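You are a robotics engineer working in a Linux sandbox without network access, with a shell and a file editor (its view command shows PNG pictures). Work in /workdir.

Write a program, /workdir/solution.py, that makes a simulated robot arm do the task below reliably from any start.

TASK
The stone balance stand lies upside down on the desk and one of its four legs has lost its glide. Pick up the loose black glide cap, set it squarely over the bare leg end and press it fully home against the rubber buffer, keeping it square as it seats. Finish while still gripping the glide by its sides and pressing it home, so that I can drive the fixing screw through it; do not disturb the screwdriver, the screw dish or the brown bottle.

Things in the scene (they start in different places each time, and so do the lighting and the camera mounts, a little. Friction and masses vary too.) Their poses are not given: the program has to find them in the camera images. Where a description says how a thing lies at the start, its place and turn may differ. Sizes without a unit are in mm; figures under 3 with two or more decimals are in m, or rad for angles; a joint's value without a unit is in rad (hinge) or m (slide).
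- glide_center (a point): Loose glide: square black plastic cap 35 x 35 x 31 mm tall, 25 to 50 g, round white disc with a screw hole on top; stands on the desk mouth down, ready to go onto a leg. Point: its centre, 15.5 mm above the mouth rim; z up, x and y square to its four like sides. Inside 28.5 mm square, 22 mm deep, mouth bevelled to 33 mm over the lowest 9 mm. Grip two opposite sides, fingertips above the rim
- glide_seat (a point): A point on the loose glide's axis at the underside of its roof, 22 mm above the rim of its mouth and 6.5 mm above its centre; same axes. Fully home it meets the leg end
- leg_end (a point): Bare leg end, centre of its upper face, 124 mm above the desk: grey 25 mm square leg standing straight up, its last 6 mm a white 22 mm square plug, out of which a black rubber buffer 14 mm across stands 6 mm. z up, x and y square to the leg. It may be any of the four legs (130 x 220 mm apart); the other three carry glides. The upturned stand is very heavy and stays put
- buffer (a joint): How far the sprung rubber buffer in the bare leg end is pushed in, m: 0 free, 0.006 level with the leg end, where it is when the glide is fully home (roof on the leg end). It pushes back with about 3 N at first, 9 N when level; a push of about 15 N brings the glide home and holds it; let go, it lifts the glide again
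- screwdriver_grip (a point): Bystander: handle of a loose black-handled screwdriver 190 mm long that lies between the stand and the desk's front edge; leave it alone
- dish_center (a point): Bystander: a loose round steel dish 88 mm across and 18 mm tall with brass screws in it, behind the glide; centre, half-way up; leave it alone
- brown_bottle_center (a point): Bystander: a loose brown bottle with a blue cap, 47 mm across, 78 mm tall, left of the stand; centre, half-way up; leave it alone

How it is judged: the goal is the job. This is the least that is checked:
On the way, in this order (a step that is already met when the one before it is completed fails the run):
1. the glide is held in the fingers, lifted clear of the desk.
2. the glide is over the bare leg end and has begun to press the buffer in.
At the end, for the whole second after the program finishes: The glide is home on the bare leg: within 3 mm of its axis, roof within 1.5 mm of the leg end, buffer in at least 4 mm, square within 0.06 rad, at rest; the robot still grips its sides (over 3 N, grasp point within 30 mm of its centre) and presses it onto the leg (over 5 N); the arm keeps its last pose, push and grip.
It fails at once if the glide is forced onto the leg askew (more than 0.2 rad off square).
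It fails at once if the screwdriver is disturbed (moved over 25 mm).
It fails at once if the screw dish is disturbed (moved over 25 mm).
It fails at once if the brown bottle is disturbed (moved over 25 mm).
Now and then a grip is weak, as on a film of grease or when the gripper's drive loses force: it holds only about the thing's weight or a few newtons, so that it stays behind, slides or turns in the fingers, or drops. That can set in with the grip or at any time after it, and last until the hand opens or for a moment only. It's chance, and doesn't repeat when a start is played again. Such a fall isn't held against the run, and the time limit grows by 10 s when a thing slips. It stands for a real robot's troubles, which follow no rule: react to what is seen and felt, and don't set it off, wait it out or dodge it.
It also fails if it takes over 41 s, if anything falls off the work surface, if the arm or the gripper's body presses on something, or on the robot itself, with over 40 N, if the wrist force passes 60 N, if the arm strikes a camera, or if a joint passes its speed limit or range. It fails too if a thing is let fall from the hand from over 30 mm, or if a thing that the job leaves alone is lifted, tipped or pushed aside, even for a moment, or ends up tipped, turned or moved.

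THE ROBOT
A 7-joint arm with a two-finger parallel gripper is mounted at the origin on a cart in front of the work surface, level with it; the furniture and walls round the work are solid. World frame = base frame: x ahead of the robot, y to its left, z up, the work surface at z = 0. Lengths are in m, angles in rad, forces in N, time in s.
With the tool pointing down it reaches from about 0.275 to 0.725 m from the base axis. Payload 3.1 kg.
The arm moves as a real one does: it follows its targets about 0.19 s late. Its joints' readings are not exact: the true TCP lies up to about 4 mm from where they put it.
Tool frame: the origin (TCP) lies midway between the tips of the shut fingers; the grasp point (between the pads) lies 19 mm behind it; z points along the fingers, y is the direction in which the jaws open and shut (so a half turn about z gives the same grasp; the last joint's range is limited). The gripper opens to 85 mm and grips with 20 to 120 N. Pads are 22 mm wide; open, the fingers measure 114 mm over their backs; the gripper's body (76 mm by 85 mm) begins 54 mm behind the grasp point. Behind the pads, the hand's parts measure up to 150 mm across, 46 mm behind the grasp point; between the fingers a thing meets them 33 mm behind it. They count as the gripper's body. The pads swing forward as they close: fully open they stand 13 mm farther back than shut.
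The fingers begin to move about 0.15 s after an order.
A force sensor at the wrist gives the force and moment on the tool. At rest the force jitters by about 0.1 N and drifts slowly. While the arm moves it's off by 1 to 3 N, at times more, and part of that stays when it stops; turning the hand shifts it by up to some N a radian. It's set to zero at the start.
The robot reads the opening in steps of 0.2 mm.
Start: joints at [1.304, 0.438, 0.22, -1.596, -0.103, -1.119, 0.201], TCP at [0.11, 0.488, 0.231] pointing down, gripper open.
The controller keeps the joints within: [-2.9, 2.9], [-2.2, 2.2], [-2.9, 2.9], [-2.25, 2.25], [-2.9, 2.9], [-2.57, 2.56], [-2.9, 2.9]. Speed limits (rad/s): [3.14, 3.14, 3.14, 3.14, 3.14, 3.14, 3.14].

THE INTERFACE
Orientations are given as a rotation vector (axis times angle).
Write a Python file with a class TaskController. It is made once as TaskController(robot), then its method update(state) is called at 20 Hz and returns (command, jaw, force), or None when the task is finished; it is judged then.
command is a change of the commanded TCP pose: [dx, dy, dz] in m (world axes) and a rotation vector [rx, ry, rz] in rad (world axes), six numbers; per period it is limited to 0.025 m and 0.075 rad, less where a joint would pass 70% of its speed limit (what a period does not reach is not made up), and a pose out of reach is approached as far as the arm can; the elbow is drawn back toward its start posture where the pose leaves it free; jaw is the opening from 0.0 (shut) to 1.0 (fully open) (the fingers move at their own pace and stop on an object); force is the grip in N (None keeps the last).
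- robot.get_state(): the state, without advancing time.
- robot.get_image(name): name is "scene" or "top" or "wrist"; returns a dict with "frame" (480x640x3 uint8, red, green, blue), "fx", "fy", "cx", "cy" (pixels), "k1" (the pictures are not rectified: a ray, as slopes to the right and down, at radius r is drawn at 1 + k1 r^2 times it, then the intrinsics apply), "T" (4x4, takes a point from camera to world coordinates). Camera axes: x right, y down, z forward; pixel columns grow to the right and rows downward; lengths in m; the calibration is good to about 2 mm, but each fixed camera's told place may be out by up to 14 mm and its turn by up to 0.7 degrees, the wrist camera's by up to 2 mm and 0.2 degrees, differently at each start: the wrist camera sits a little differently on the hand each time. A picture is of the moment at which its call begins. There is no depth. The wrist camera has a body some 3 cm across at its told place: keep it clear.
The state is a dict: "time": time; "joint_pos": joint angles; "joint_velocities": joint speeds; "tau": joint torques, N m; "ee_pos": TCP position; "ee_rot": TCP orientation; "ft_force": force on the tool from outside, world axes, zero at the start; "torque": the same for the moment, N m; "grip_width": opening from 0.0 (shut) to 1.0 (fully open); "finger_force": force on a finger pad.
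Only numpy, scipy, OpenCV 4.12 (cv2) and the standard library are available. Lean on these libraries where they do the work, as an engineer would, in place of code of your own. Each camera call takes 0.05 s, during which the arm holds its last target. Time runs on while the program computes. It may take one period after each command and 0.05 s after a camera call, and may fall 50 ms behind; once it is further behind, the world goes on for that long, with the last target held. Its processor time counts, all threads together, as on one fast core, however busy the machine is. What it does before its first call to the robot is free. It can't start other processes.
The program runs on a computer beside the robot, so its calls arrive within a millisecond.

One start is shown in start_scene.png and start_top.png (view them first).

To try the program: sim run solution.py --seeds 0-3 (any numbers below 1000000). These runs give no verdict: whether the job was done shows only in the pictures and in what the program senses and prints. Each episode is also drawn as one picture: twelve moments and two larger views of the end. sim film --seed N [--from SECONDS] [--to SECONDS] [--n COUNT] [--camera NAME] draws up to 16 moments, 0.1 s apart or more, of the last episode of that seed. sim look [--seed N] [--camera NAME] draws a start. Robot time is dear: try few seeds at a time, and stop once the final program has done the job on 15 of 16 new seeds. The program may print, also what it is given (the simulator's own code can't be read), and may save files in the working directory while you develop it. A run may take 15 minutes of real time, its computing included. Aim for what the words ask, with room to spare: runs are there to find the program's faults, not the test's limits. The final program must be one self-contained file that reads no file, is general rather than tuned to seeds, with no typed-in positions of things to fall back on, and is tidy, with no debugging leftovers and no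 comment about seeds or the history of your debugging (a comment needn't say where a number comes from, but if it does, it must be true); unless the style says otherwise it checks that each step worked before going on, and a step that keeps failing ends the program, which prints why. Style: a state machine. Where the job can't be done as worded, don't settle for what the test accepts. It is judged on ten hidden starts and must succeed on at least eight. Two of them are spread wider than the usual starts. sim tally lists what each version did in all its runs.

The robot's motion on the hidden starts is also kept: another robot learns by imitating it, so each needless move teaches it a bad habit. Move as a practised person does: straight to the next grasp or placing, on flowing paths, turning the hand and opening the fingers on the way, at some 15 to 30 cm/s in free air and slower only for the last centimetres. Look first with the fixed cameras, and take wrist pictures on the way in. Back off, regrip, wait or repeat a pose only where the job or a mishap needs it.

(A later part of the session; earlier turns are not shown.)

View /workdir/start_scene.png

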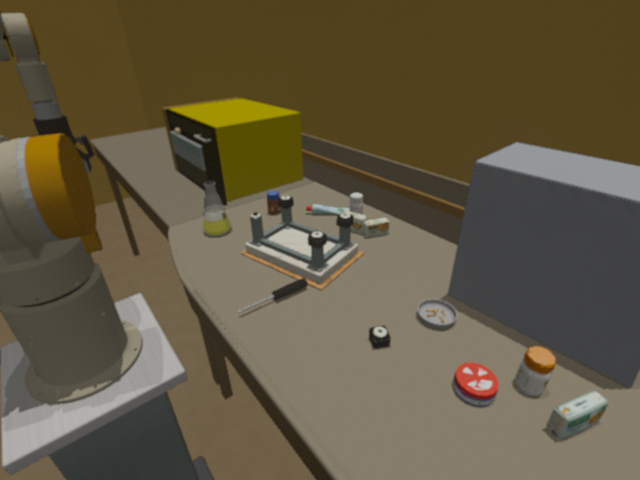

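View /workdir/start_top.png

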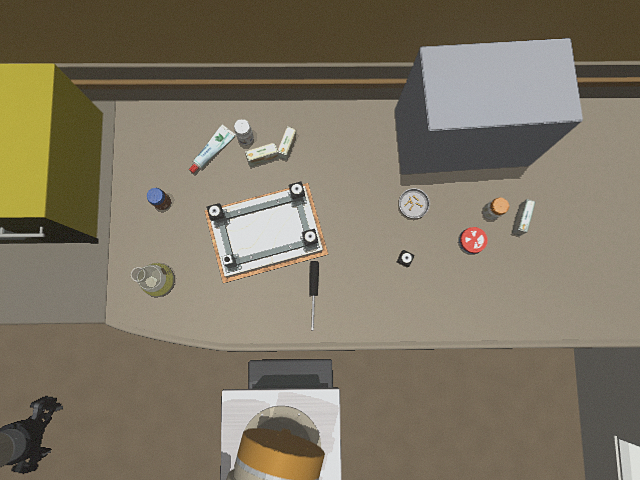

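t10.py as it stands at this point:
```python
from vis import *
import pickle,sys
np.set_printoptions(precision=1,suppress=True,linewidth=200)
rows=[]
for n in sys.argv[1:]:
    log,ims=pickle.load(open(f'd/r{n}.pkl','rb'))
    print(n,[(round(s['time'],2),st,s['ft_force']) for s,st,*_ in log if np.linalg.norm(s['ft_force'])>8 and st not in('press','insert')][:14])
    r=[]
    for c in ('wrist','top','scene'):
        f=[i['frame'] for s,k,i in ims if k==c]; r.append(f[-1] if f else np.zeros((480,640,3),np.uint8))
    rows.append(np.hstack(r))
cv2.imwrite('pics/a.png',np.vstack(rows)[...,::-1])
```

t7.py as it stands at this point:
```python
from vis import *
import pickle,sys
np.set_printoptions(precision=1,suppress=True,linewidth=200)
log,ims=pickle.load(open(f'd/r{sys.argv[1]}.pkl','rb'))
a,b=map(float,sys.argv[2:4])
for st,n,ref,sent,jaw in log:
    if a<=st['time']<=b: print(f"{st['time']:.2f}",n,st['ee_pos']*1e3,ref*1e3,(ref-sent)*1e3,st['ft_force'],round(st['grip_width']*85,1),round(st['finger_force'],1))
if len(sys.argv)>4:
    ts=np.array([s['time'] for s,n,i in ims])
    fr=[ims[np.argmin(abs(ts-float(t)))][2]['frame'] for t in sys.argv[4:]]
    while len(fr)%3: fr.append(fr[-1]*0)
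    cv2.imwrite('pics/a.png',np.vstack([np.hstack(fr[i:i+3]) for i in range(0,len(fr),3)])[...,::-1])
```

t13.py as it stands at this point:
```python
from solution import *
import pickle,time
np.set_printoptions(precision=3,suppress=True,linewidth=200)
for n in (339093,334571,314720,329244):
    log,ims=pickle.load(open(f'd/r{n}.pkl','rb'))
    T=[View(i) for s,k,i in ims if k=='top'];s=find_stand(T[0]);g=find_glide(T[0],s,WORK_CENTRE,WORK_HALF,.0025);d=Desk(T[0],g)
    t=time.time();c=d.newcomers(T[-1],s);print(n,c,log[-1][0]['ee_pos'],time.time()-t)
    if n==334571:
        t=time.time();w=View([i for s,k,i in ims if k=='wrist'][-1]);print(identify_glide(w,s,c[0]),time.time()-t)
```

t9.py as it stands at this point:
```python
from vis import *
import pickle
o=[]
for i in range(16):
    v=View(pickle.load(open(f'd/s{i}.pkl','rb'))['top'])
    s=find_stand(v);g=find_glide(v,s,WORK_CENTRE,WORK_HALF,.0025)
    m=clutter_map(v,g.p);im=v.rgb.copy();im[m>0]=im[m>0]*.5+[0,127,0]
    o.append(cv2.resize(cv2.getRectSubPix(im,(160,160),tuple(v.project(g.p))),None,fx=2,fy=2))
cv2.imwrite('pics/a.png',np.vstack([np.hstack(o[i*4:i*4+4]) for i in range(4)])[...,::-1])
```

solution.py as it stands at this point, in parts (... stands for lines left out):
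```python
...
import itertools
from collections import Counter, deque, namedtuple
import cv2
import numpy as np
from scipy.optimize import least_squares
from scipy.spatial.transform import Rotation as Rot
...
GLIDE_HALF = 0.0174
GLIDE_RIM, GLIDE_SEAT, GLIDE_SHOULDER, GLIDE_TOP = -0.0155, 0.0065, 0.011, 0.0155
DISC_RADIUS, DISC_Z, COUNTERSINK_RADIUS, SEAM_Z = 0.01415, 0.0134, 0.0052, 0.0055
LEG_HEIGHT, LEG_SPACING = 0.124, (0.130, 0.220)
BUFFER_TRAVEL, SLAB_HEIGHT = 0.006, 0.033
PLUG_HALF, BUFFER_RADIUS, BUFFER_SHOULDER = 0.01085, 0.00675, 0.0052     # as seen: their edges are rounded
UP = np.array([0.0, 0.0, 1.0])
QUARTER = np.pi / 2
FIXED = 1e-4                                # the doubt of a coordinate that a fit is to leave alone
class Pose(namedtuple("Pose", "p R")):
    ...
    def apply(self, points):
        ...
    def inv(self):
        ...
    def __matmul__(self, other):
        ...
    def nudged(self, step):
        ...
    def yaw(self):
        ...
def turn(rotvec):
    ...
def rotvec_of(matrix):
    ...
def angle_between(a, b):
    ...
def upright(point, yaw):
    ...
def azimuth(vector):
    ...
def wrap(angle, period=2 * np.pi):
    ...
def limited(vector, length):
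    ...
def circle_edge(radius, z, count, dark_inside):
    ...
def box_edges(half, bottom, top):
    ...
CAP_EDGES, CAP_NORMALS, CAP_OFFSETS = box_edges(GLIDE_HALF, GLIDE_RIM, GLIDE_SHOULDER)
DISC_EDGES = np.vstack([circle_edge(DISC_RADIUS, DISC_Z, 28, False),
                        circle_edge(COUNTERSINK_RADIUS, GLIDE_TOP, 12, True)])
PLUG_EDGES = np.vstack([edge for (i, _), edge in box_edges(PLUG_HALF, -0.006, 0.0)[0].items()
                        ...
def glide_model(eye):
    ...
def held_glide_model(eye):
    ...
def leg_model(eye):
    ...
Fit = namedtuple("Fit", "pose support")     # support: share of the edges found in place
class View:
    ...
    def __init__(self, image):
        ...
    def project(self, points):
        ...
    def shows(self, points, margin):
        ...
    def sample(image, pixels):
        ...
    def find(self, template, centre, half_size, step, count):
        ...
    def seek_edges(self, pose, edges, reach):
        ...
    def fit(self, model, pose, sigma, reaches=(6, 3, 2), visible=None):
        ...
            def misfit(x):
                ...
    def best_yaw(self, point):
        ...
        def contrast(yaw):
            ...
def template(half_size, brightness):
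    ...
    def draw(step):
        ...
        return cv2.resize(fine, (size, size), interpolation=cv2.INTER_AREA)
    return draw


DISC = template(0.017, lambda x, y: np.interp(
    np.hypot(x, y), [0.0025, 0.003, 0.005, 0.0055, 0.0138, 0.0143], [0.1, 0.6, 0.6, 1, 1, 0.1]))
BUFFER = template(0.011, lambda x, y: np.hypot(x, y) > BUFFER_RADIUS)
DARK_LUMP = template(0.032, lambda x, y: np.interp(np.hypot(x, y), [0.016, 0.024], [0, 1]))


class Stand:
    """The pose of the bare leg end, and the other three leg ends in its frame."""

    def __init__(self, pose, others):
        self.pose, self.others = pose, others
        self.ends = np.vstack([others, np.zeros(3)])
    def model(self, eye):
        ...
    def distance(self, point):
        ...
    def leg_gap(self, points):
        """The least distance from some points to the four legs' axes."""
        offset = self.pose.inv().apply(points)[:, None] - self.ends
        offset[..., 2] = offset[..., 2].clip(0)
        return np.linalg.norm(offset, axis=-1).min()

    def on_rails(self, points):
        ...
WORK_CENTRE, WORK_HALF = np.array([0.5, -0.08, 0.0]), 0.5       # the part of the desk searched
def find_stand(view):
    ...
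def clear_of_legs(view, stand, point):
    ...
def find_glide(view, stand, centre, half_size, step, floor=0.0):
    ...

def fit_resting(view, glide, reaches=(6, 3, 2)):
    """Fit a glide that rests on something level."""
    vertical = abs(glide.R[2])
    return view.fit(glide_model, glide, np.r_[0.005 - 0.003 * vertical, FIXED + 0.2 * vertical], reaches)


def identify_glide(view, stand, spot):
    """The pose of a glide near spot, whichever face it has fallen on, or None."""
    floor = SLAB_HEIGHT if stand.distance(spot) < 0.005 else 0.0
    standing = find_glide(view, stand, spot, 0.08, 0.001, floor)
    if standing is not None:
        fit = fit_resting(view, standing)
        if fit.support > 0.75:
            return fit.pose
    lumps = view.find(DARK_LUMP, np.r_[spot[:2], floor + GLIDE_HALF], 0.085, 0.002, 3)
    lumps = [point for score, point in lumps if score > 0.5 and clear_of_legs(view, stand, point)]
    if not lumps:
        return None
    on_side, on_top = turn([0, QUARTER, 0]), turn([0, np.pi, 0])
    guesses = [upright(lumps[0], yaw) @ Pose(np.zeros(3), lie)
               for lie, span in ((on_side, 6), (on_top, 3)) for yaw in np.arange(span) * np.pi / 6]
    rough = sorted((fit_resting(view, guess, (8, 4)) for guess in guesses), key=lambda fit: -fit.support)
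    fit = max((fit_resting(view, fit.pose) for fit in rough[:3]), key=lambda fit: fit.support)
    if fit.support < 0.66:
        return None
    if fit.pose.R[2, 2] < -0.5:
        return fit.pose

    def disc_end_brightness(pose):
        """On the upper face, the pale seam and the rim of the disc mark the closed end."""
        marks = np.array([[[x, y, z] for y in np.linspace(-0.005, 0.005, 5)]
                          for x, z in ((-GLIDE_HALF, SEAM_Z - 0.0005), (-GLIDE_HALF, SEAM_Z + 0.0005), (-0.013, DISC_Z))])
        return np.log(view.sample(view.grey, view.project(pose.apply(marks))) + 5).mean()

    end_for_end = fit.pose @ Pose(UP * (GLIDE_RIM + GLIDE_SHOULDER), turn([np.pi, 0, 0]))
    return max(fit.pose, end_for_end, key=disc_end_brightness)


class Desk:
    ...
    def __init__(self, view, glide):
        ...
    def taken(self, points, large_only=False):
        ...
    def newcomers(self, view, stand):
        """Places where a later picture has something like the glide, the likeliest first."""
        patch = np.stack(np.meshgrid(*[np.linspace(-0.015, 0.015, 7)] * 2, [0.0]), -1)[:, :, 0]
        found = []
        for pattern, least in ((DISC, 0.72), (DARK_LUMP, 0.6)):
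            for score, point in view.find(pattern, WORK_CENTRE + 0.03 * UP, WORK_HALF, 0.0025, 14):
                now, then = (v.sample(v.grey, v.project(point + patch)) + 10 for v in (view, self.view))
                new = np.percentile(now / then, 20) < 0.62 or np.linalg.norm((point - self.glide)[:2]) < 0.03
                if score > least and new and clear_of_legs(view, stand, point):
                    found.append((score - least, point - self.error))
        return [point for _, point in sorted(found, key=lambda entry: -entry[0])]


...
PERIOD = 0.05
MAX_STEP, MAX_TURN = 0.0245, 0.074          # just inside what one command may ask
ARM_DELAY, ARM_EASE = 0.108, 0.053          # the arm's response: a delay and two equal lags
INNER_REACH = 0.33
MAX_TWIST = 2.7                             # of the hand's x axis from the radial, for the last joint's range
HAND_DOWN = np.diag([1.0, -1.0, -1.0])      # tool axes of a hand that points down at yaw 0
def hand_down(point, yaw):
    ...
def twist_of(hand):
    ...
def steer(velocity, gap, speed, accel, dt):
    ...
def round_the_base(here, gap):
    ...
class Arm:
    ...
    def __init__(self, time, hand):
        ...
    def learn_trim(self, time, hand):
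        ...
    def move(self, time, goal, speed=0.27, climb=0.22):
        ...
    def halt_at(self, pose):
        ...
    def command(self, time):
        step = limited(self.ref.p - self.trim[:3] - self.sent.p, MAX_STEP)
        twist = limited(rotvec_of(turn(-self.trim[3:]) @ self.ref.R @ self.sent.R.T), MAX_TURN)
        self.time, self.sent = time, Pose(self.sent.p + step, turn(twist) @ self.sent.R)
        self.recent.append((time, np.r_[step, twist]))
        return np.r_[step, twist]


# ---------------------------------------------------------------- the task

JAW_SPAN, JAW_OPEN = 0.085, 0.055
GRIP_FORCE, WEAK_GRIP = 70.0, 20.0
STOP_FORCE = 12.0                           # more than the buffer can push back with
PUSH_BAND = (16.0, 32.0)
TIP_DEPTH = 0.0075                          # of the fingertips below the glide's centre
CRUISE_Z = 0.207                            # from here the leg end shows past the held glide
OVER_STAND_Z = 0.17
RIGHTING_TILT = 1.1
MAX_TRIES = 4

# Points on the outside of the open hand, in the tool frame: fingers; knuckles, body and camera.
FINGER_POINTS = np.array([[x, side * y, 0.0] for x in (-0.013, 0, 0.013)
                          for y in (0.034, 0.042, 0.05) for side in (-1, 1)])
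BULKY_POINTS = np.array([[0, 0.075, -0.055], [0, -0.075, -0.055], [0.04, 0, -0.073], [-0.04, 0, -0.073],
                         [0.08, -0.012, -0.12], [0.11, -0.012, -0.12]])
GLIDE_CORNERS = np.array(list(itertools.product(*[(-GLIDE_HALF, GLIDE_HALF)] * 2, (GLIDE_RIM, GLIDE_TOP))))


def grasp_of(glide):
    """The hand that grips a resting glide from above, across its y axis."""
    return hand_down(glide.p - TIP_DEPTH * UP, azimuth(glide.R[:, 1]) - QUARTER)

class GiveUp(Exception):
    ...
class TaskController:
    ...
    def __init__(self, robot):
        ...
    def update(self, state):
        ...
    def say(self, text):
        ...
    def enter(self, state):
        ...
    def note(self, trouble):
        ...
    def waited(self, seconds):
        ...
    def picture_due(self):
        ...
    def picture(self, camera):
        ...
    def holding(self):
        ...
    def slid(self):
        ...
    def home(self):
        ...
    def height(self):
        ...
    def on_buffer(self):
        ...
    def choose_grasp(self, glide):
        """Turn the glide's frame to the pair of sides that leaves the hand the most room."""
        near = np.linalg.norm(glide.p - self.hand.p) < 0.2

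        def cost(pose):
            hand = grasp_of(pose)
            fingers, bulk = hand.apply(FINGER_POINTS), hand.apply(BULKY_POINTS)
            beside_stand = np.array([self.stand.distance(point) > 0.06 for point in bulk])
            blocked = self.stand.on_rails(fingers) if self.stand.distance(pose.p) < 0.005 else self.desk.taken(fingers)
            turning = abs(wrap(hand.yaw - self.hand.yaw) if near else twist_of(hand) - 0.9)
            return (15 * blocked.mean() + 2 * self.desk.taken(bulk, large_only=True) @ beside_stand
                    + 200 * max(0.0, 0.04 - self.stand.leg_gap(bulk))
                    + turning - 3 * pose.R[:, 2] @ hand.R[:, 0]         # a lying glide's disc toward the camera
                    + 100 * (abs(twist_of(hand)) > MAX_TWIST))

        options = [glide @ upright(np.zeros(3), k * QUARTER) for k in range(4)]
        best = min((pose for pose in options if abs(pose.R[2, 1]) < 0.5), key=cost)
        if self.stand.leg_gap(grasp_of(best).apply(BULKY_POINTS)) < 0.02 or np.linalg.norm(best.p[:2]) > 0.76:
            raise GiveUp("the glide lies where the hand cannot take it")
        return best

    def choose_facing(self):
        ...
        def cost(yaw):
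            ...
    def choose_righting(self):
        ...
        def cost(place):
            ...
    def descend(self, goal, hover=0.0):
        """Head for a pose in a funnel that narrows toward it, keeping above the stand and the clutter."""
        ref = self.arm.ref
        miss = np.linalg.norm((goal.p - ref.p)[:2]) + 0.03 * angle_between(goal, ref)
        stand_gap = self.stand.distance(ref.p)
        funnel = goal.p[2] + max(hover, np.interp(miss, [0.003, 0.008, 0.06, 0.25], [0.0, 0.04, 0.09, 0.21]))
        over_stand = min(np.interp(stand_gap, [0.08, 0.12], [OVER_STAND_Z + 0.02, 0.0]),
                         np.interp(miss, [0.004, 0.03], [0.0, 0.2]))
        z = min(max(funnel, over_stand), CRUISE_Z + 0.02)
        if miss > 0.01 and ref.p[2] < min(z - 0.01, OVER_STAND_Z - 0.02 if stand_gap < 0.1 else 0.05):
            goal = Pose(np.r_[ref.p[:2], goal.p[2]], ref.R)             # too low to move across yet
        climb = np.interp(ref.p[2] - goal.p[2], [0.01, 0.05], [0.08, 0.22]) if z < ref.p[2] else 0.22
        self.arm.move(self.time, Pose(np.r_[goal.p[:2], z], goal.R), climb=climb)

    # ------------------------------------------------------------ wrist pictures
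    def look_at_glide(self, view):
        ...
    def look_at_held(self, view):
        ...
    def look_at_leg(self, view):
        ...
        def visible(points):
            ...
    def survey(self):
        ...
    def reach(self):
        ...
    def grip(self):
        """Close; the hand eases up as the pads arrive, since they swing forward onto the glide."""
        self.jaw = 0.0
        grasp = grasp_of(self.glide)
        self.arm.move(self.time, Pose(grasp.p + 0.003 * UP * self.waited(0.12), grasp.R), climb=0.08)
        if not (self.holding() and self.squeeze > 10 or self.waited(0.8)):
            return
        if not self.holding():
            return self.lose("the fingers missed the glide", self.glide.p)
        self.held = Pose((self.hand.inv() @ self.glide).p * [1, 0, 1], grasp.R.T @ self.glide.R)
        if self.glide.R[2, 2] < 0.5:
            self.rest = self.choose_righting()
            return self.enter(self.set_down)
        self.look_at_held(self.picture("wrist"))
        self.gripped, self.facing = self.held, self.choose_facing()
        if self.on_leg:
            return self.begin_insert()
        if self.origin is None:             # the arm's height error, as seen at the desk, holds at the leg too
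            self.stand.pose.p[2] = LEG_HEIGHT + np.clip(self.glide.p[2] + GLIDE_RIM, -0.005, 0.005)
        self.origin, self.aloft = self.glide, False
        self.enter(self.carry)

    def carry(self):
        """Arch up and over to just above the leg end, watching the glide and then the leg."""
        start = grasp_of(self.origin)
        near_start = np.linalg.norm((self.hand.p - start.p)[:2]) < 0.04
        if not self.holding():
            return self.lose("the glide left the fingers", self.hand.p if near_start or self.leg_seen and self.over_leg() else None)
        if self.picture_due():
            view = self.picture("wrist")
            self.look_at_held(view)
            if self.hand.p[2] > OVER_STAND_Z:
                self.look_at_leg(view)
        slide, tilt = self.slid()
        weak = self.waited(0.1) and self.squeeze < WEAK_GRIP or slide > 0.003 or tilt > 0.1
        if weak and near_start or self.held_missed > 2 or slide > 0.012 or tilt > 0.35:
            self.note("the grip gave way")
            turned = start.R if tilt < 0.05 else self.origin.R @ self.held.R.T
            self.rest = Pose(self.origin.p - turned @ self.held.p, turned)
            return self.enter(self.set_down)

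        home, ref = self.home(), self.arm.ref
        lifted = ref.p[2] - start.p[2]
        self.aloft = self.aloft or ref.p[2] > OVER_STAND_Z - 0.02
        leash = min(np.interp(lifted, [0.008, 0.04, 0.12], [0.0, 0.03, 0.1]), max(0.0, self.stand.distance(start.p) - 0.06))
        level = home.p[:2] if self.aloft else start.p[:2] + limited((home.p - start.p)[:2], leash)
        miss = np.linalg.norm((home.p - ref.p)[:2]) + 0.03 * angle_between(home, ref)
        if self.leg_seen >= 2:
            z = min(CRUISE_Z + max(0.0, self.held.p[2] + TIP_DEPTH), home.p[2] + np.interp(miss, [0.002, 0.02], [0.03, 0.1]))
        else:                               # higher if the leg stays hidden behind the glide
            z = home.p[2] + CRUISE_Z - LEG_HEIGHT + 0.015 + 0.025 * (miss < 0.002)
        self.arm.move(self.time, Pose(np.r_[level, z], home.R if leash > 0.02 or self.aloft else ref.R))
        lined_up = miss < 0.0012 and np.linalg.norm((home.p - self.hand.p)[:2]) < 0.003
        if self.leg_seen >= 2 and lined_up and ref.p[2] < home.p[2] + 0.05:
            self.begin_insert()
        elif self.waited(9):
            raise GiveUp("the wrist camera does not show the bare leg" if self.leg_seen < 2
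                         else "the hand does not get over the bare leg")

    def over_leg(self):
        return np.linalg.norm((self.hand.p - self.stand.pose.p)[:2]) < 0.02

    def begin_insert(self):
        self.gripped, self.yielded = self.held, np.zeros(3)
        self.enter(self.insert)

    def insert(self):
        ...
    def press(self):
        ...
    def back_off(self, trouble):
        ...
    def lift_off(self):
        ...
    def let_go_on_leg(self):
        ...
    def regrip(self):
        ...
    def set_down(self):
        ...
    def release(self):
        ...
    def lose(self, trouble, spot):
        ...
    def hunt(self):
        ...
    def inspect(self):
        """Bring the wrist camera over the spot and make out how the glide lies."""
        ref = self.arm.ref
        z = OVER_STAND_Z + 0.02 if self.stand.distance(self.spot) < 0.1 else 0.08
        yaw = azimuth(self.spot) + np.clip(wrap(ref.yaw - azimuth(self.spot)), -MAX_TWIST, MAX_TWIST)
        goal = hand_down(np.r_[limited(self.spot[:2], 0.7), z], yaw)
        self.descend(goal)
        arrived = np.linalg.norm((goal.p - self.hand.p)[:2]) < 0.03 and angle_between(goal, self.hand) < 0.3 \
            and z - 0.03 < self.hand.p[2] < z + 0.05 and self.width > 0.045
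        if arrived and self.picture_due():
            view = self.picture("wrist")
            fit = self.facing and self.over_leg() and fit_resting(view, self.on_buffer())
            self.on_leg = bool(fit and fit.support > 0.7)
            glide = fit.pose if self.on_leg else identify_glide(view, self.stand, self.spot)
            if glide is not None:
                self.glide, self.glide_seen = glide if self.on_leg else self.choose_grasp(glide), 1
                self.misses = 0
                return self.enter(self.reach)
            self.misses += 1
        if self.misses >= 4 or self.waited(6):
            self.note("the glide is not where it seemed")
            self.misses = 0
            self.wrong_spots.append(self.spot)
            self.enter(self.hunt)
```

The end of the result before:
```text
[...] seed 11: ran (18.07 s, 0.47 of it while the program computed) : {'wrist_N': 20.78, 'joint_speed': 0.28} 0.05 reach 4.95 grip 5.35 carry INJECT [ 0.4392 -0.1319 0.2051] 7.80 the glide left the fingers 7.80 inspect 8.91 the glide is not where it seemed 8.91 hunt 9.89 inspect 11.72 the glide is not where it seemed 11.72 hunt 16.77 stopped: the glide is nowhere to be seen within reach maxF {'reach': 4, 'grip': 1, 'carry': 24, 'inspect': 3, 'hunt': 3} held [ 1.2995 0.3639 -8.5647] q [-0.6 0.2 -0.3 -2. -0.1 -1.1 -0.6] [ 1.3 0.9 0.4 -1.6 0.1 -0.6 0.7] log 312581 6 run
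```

```bash
cd /workdir; python3 t10.py 316025 318691 312581 | cut -c1-600; python3 t7.py 318691 14.2 15.2
```

View /workdir/pics/a.png

```text
316025 [(5.29, 'carry', array([ 0.8,  1.5, 11.5])), (5.39, 'carry', array([ 0.3,  1.7, 11.8])), (5.44, 'carry', array([-0.1,  1.1, 11. ]))]
318691 [(5.38, 'carry', array([ 0.3,  1.7, 13.8])), (5.47, 'carry', array([-0.1,  0.7,  8.6])), (5.53, 'carry', array([-0.2,  0. ,  8.9])), (7.38, 'carry', array([0.2, 0.7, 9. ])), (14.58, 'reach', array([-6.2, -3.1,  7.4])), (14.68, 'inspect', array([-12.4,  -5.4,  10.9])), (14.73, 'inspect', array([-16.8,  -5.4,  15.4])), (14.78, 'inspect', array([-28.3,  -2.5,  61.2])), (14.83, 'inspect', array([-20.3,  -8.1,  23.6])), (14.88, 'inspect', array([-11.8,  -8.8,  -2.1])), (14.93, 'inspect', array([-7.9, -5.1, -9.2])), (14.98, 'inspect', array([-6. , -2.9, -7.3])), (15.03, 'inspect', array([-6.2
312581 [(5.3, 'carry', array([ 0.2,  1.7, 11.4])), (5.4, 'carry', array([ 0.7,  2.7, 16.2])), (5.45, 'carry', array([-0.2,  3.7, 23.3])), (5.5, 'carry', array([-0.3,  3.2, 19.3]))]
14.28 reach [622.3 -81.3 164.5] [621.3 -80.6 120.1] [1.9 1.9 5.4] [-0.8 -0.1 -1.5] 55.0 0.0
14.33 reach [621.  -82.2 155.8] [621.3 -80.6 112.3] [1.6 1.5 5.3] [-0.8 -0.2  0.7] 55.0 0.0
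14.38 reach [621.5 -83.6 147.3] [621.4 -80.4  99.7] [1.6 0.8 5.2] [ 1.  -1.  -0.5] 55.0 0.0
14.48 reach [620.2 -83.7 127.1] [621.4 -80.4  93.6] [1.3 0.3 5.2] [-0.5  0.1 -1.5] 55.0 0.0
14.53 reach [619.5 -83.2 119.2] [621.4 -80.3  86.8] [ 0.9 -0.   5.1] [ 1.3  0.8 -1. ] 55.0 0.0
14.58 reach [619.5 -83.4 112.6] [621.6 -79.9  74.7] [ 0.9 -0.   5.1] [-6.2 -3.1  7.4] 55.0 3.5
14.68 inspect [617.3 -85.4  98.6] [617.3 -85.4 103.6] [ 0.1 -1.  10.2] [-12.4  -5.4  10.9] 55.0 6.3
14.73 inspect [616.4 -85.9  92.8] [617.9 -84.6 105. ] [ 0.9 -0.   5.1] [-16.8  -5.4  15.4] 55.0 8.9
14.78 inspect [615.4 -86.8  88.9] [619.1 -83.  108.6] [ 0.9 -0.   5.1] [-28.3  -2.5  61.2] 55.0 18.0
14.83 inspect [614.6 -87.5  89.1] [620.1 -81.8 114.4] [ 0.9 -0.   5.1] [-20.3  -8.1  23.6] 55.0 14.8
14.88 inspect [614.  -88.   89.6] [620.7 -81.  122.5] [ 0.9 -0.   5.1] [-11.8  -8.8  -2.1] 55.0 9.1
14.93 inspect [613.4 -87.7  91.9] [621.1 -80.5 132.8] [ 0.9 -0.   5.1] [-7.9 -5.1 -9.2] 55.0 4.5
14.98 inspect [612.8 -86.5  96.3] [621.3 -80.2 143.3] [ 0.9 -0.   5.1] [-6.  -2.9 -7.3] 55.0 3.8
15.03 inspect [612.3 -84.9 101.7] [621.5 -80.  152.5] [ 0.9 -0.   5.1] [-6.2 -1.5 -8. ] 55.0 3.7
15.08 inspect [612.3 -83.8 108.7] [621.5 -79.9 160.5] [ 0.9 -0.   5.1] [-8.8 -0.2 -9.9] 55.0 4.1
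15.13 inspect [612.8 -83.4 117.4] [621.6 -79.8 167.4] [ 0.9 -0.   5.1] [-8.6 -1.5 -7.1] 55.0 4.3
15.18 inspect [614.2 -82.9 126.7] [621.6 -79.8 173.1] [ 0.9 -0.   5.1] [-7.3 -0.6 -1. ] 55.0 0.3
```

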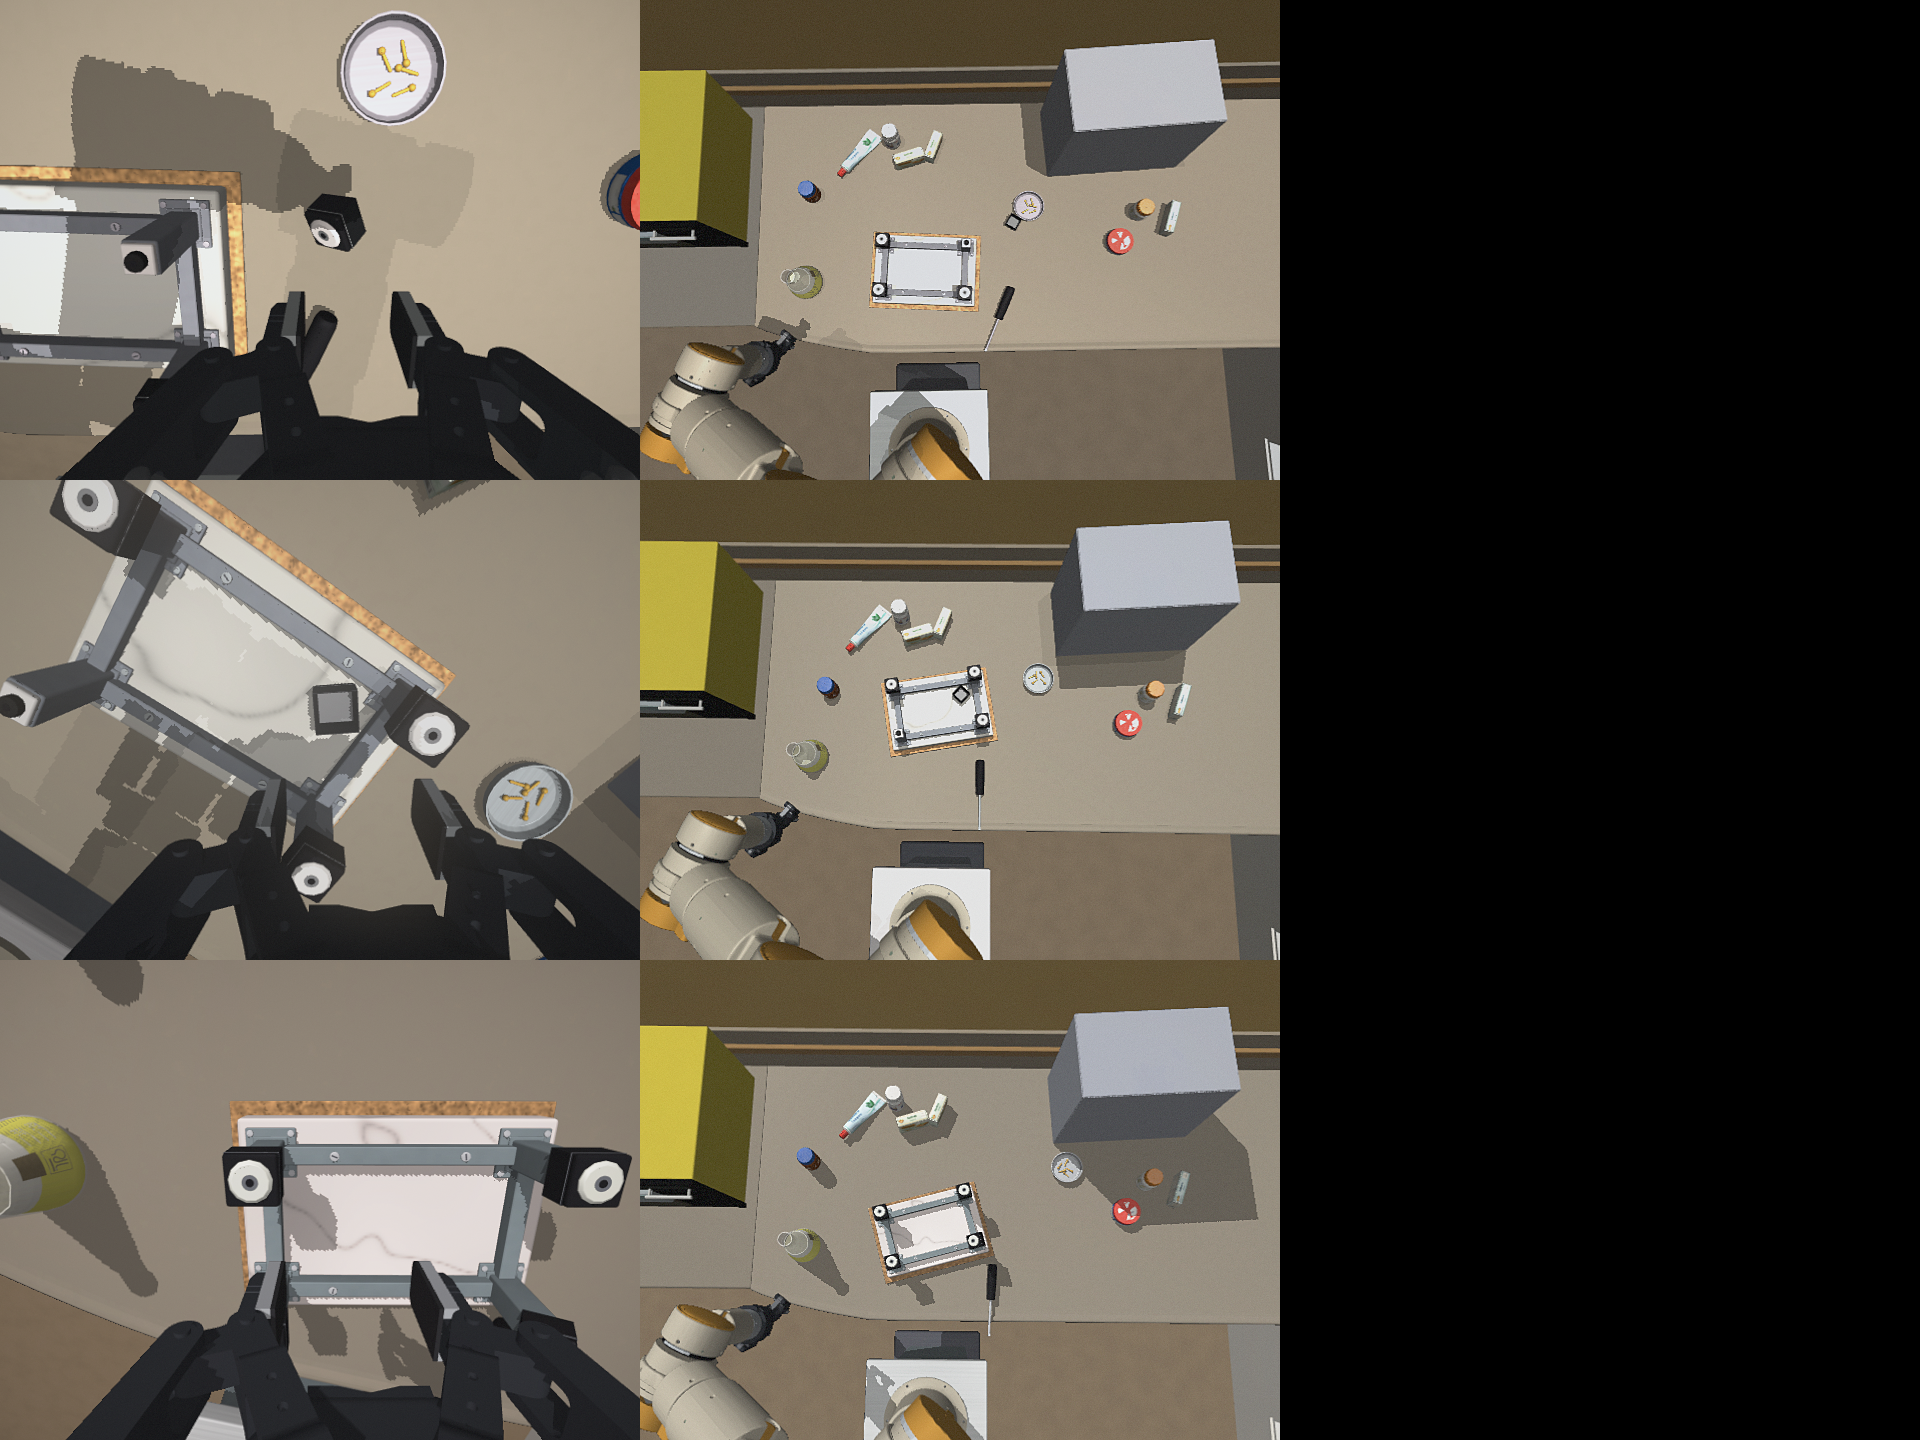

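```bash
cd /workdir; python3 - <<'E'
s=open('solution.py').read()
def rep(a,b):
    global s
    assert a in s,a
    s=s.replace(a,b)
rep('''[0.016, 0.024], [0, 1]))
''','''[0.016, 0.024], [0, 1]))
MOUTH = template(0.026, lambda x, y: np.interp(np.hypot(x, y), [0.011, 0.015, 0.019, 0.023], [0.7, 0, 0, 1]))
''')
rep('''    lumps = view.find(DARK_LUMP, np.r_[spot[:2], floor + GLIDE_HALF], 0.085, 0.002, 3)
    lumps = [point for score, point in lumps if score > 0.5 and clear_of_legs(view, stand, point)]
''','''    lumps = [match for pattern in (DARK_LUMP, MOUTH)
             for match in view.find(pattern, np.r_[spot[:2], floor + GLIDE_HALF], 0.075, 0.002, 3)]
    lumps = [point for score, point in sorted(lumps, key=lambda match: -match[0])
             if score > 0.45 and clear_of_legs(view, stand, point)]
''')
rep("((DISC, 0.72), (DARK_LUMP, 0.6))","((DISC, 0.72), (DARK_LUMP, 0.55), (MOUTH, 0.5))")
rep("np.linspace(-0.015, 0.015, 7)","np.linspace(-0.018, 0.018, 9)")
rep('''                if score > least and new and clear_of_legs(view, stand, point):
                    found.append((score - least, point - self.error))
''','''                if score > least and new and clear_of_legs(view, stand, point):
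                    found.append((score - least, point - self.error))
        if view.find(DISC, stand.pose.p + self.error + 0.012 * UP, 0.035, 0.0025, 1)[0][0] > 0.8:
            found.append((0.2, stand.pose.p))
''')
rep('''def identify_glide(''','''def find_glide_on_leg(view, expected):
    """The pose of a glide that has fallen onto the bare leg, or None."""
    score, point = view.find(DISC, expected.p + GLIDE_TOP * UP, 0.04, 0.001, 1)[0]
    fit = view.fit(glide_model, Pose(point - GLIDE_TOP * UP, expected.R), [0.005, 0.005, 0.005, 0.03, 0.03, 0.1])
    return upright(fit.pose.p, fit.pose.yaw) if score > 0.7 and fit.support > 0.6 else None


def identify_glide(''')
rep('''            fit = self.facing and self.over_leg() and fit_resting(view, self.on_buffer())
            self.on_leg = bool(fit and fit.support > 0.7)
            glide = fit.pose if self.on_leg else identify_glide(view, self.stand, self.spot)
''','''            glide = find_glide_on_leg(view, self.on_buffer()) if self.facing and self.over_leg() else None
            self.on_leg = glide is not None
            glide = glide or identify_glide(view, self.stand, self.spot)
''')
rep('''self.glide, self.glide_seen = glide if self.on_leg else self.choose_grasp(glide), 1''','''self.glide, self.glide_seen = (glide, 2) if self.on_leg else (self.choose_grasp(glide), 1)''')
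rep('''        if self.on_leg:
            return self.begin_insert()
''','''        if self.on_leg:
            if self.leg_seen < 2:           # then the glide is the best witness of where the leg is
                self.stand.pose.p[:2] = self.glide.p[:2]
            return self.begin_insert()
''')
rep("self.hand.p if near_start or self.leg_seen and self.over_leg() else None","self.hand.p if near_start or self.over_leg(0.004) else None")
rep('''    def over_leg(self):
        return np.linalg.norm((self.hand.p - self.stand.pose.p)[:2]) < 0.02
''','''    def over_leg(self, within):
        return np.linalg.norm((self.hand.p - self.stand.pose.p)[:2]) < within
''')
rep("self.facing and self.over_leg()","self.facing and self.over_leg(0.04)")
rep('''BULKY_POINTS = np.array([[0, 0.075, -0.055], [0, -0.075, -0.055], [0.04, 0, -0.073], [-0.04, 0, -0.073],
                         [0.08, -0.012, -0.12], [0.11, -0.012, -0.12]])
''','''BULKY_POINTS = np.array([[x * front, y * side, z] for front in (-1, 1) for side in (-1, 1) for x, y, z in
                         ((0.014, 0.05, -0.03), (0.019, 0.07, -0.06), (0.019, 0.045, -0.06), (0.038, 0.025, -0.073))]
                        + [[0.08, -0.012, -0.12], [0.11, -0.012, -0.12]])
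''')
rep("2 * self.desk.taken(bulk, large_only=True) @ beside_stand","2 * (self.desk.taken(bulk, large_only=True) * beside_stand).max()")
rep("200 * max(0.0, 0.04 - self.stand.leg_gap(bulk))","200 * max(0.0, 0.02 - self.stand.leg_gap(bulk))")
rep("apply(BULKY_POINTS)) < 0.02 or","apply(BULKY_POINTS)) < 0.002 or")
rep('''        """The least distance from some points to the four legs' axes."""
        offset = self.pose.inv().apply(points)[:, None] - self.ends
        offset[..., 2] = offset[..., 2].clip(0)
        return np.linalg.norm(offset, axis=-1).min()
''','''        """The least distance from some points to the legs, each taken as wide as a glide all the way down."""
        offset = self.pose.inv().apply(points)[:, None] - self.ends
        offset[..., :2] = abs(offset[..., :2])
        return np.linalg.norm((offset - [GLIDE_HALF, GLIDE_HALF, GLIDE_TOP - GLIDE_SEAT]).clip(0), axis=-1).min()
''')
rep('''        climb = np.interp(ref.p[2] - goal.p[2], [0.01, 0.05], [0.08, 0.22]) if z < ref.p[2] else 0.22
''','''        climb = np.interp(ref.p[2] - goal.p[2], [0.01, 0.05], [0.08, 0.22]) if z < ref.p[2] else 0.22
        if stand_gap < 0.06 and z < ref.p[2] < 0.15:                    # among the legs
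            climb = 0.05
''')
rep("MAX_TRIES = 4","MAX_TRIES = 6")
open('solution.py','w').write(s)
E
cat > t16.py <<'E'
from solution import *
import pickle,time
np.set_printoptions(precision=3,suppress=True,linewidth=200)
for n in (316025,318691,312581,328547,342867):
    log,ims=pickle.load(open(f'd/r{n}.pkl','rb'))
    T=[View(i) for s,k,i in ims if k=='top'];s=find_stand(T[0]);g=find_glide(T[0],s,WORK_CENTRE,WORK_HALF,.0025);d=Desk(T[0],g)
    print(n,s.pose.p,d.newcomers(T[-1],s),[v.find(DISC,s.pose.p+.012*UP,.035,.0025,1)[0][0] for v in (T[0],T[-1])])
    if n==312581:
        for st,k,i in ims:
            if k=='wrist' and 7.8<st['time']<9: print(st['ee_pos'],find_glide_on_leg(View(i),upright(s.pose.p-.0005*UP,s.pose.yaw)))
print([round(float((v:=View(pickle.load(open(f'd/s{i}.pkl','rb'))['top'])).find(DISC,find_stand(v).pose.p+.012*UP,.035,.0025,1)[0][0]),2) for i in range(16)])
E
python3 t16.py
```

```text
316025 [ 0.533 -0.108  0.124] [array([ 0.605, -0.242,  0.03 ])] [np.float32(0.34179446), np.float32(0.3429514)]
318691 [0.515 0.09  0.124] [array([ 0.64, -0.07,  0.03]), array([ 0.64, -0.07,  0.03])] [np.float32(0.38237455), np.float32(0.3796173)]
312581 [ 0.442 -0.129  0.124] [] [np.float32(0.3267593), np.float32(0.79828274)]
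[ 0.456 -0.131  0.184] None
[ 0.457 -0.128  0.189] None
[ 0.457 -0.127  0.189] None
[ 0.456 -0.128  0.19 ] None
328547 [0.494 0.074 0.124] [array([ 0.575, -0.285,  0.03 ]), array([ 0.573, -0.285,  0.03 ])] [np.float32(0.38918766), np.float32(0.38918766)]
342867 [ 0.447 -0.112  0.124] [array([ 0.435, -0.452,  0.03 ]), array([ 0.435, -0.455,  0.03 ]), array([0.04 , 0.083, 0.03 ]), array([0.27, 0.1 , 0.03]), array([ 0.508, -0.22 ,  0.03 ]), array([0.273, 0.1  , 0.03 ])] [np.float32(0.38408875), np.float32(0.45378664)]
[0.43, 0.34, 0.39, 0.38, 0.36, 0.34, 0.38, 0.41, 0.33, 0.38, 0.36, 0.33, 0.38, 0.42, 0.43, 0.29]
```

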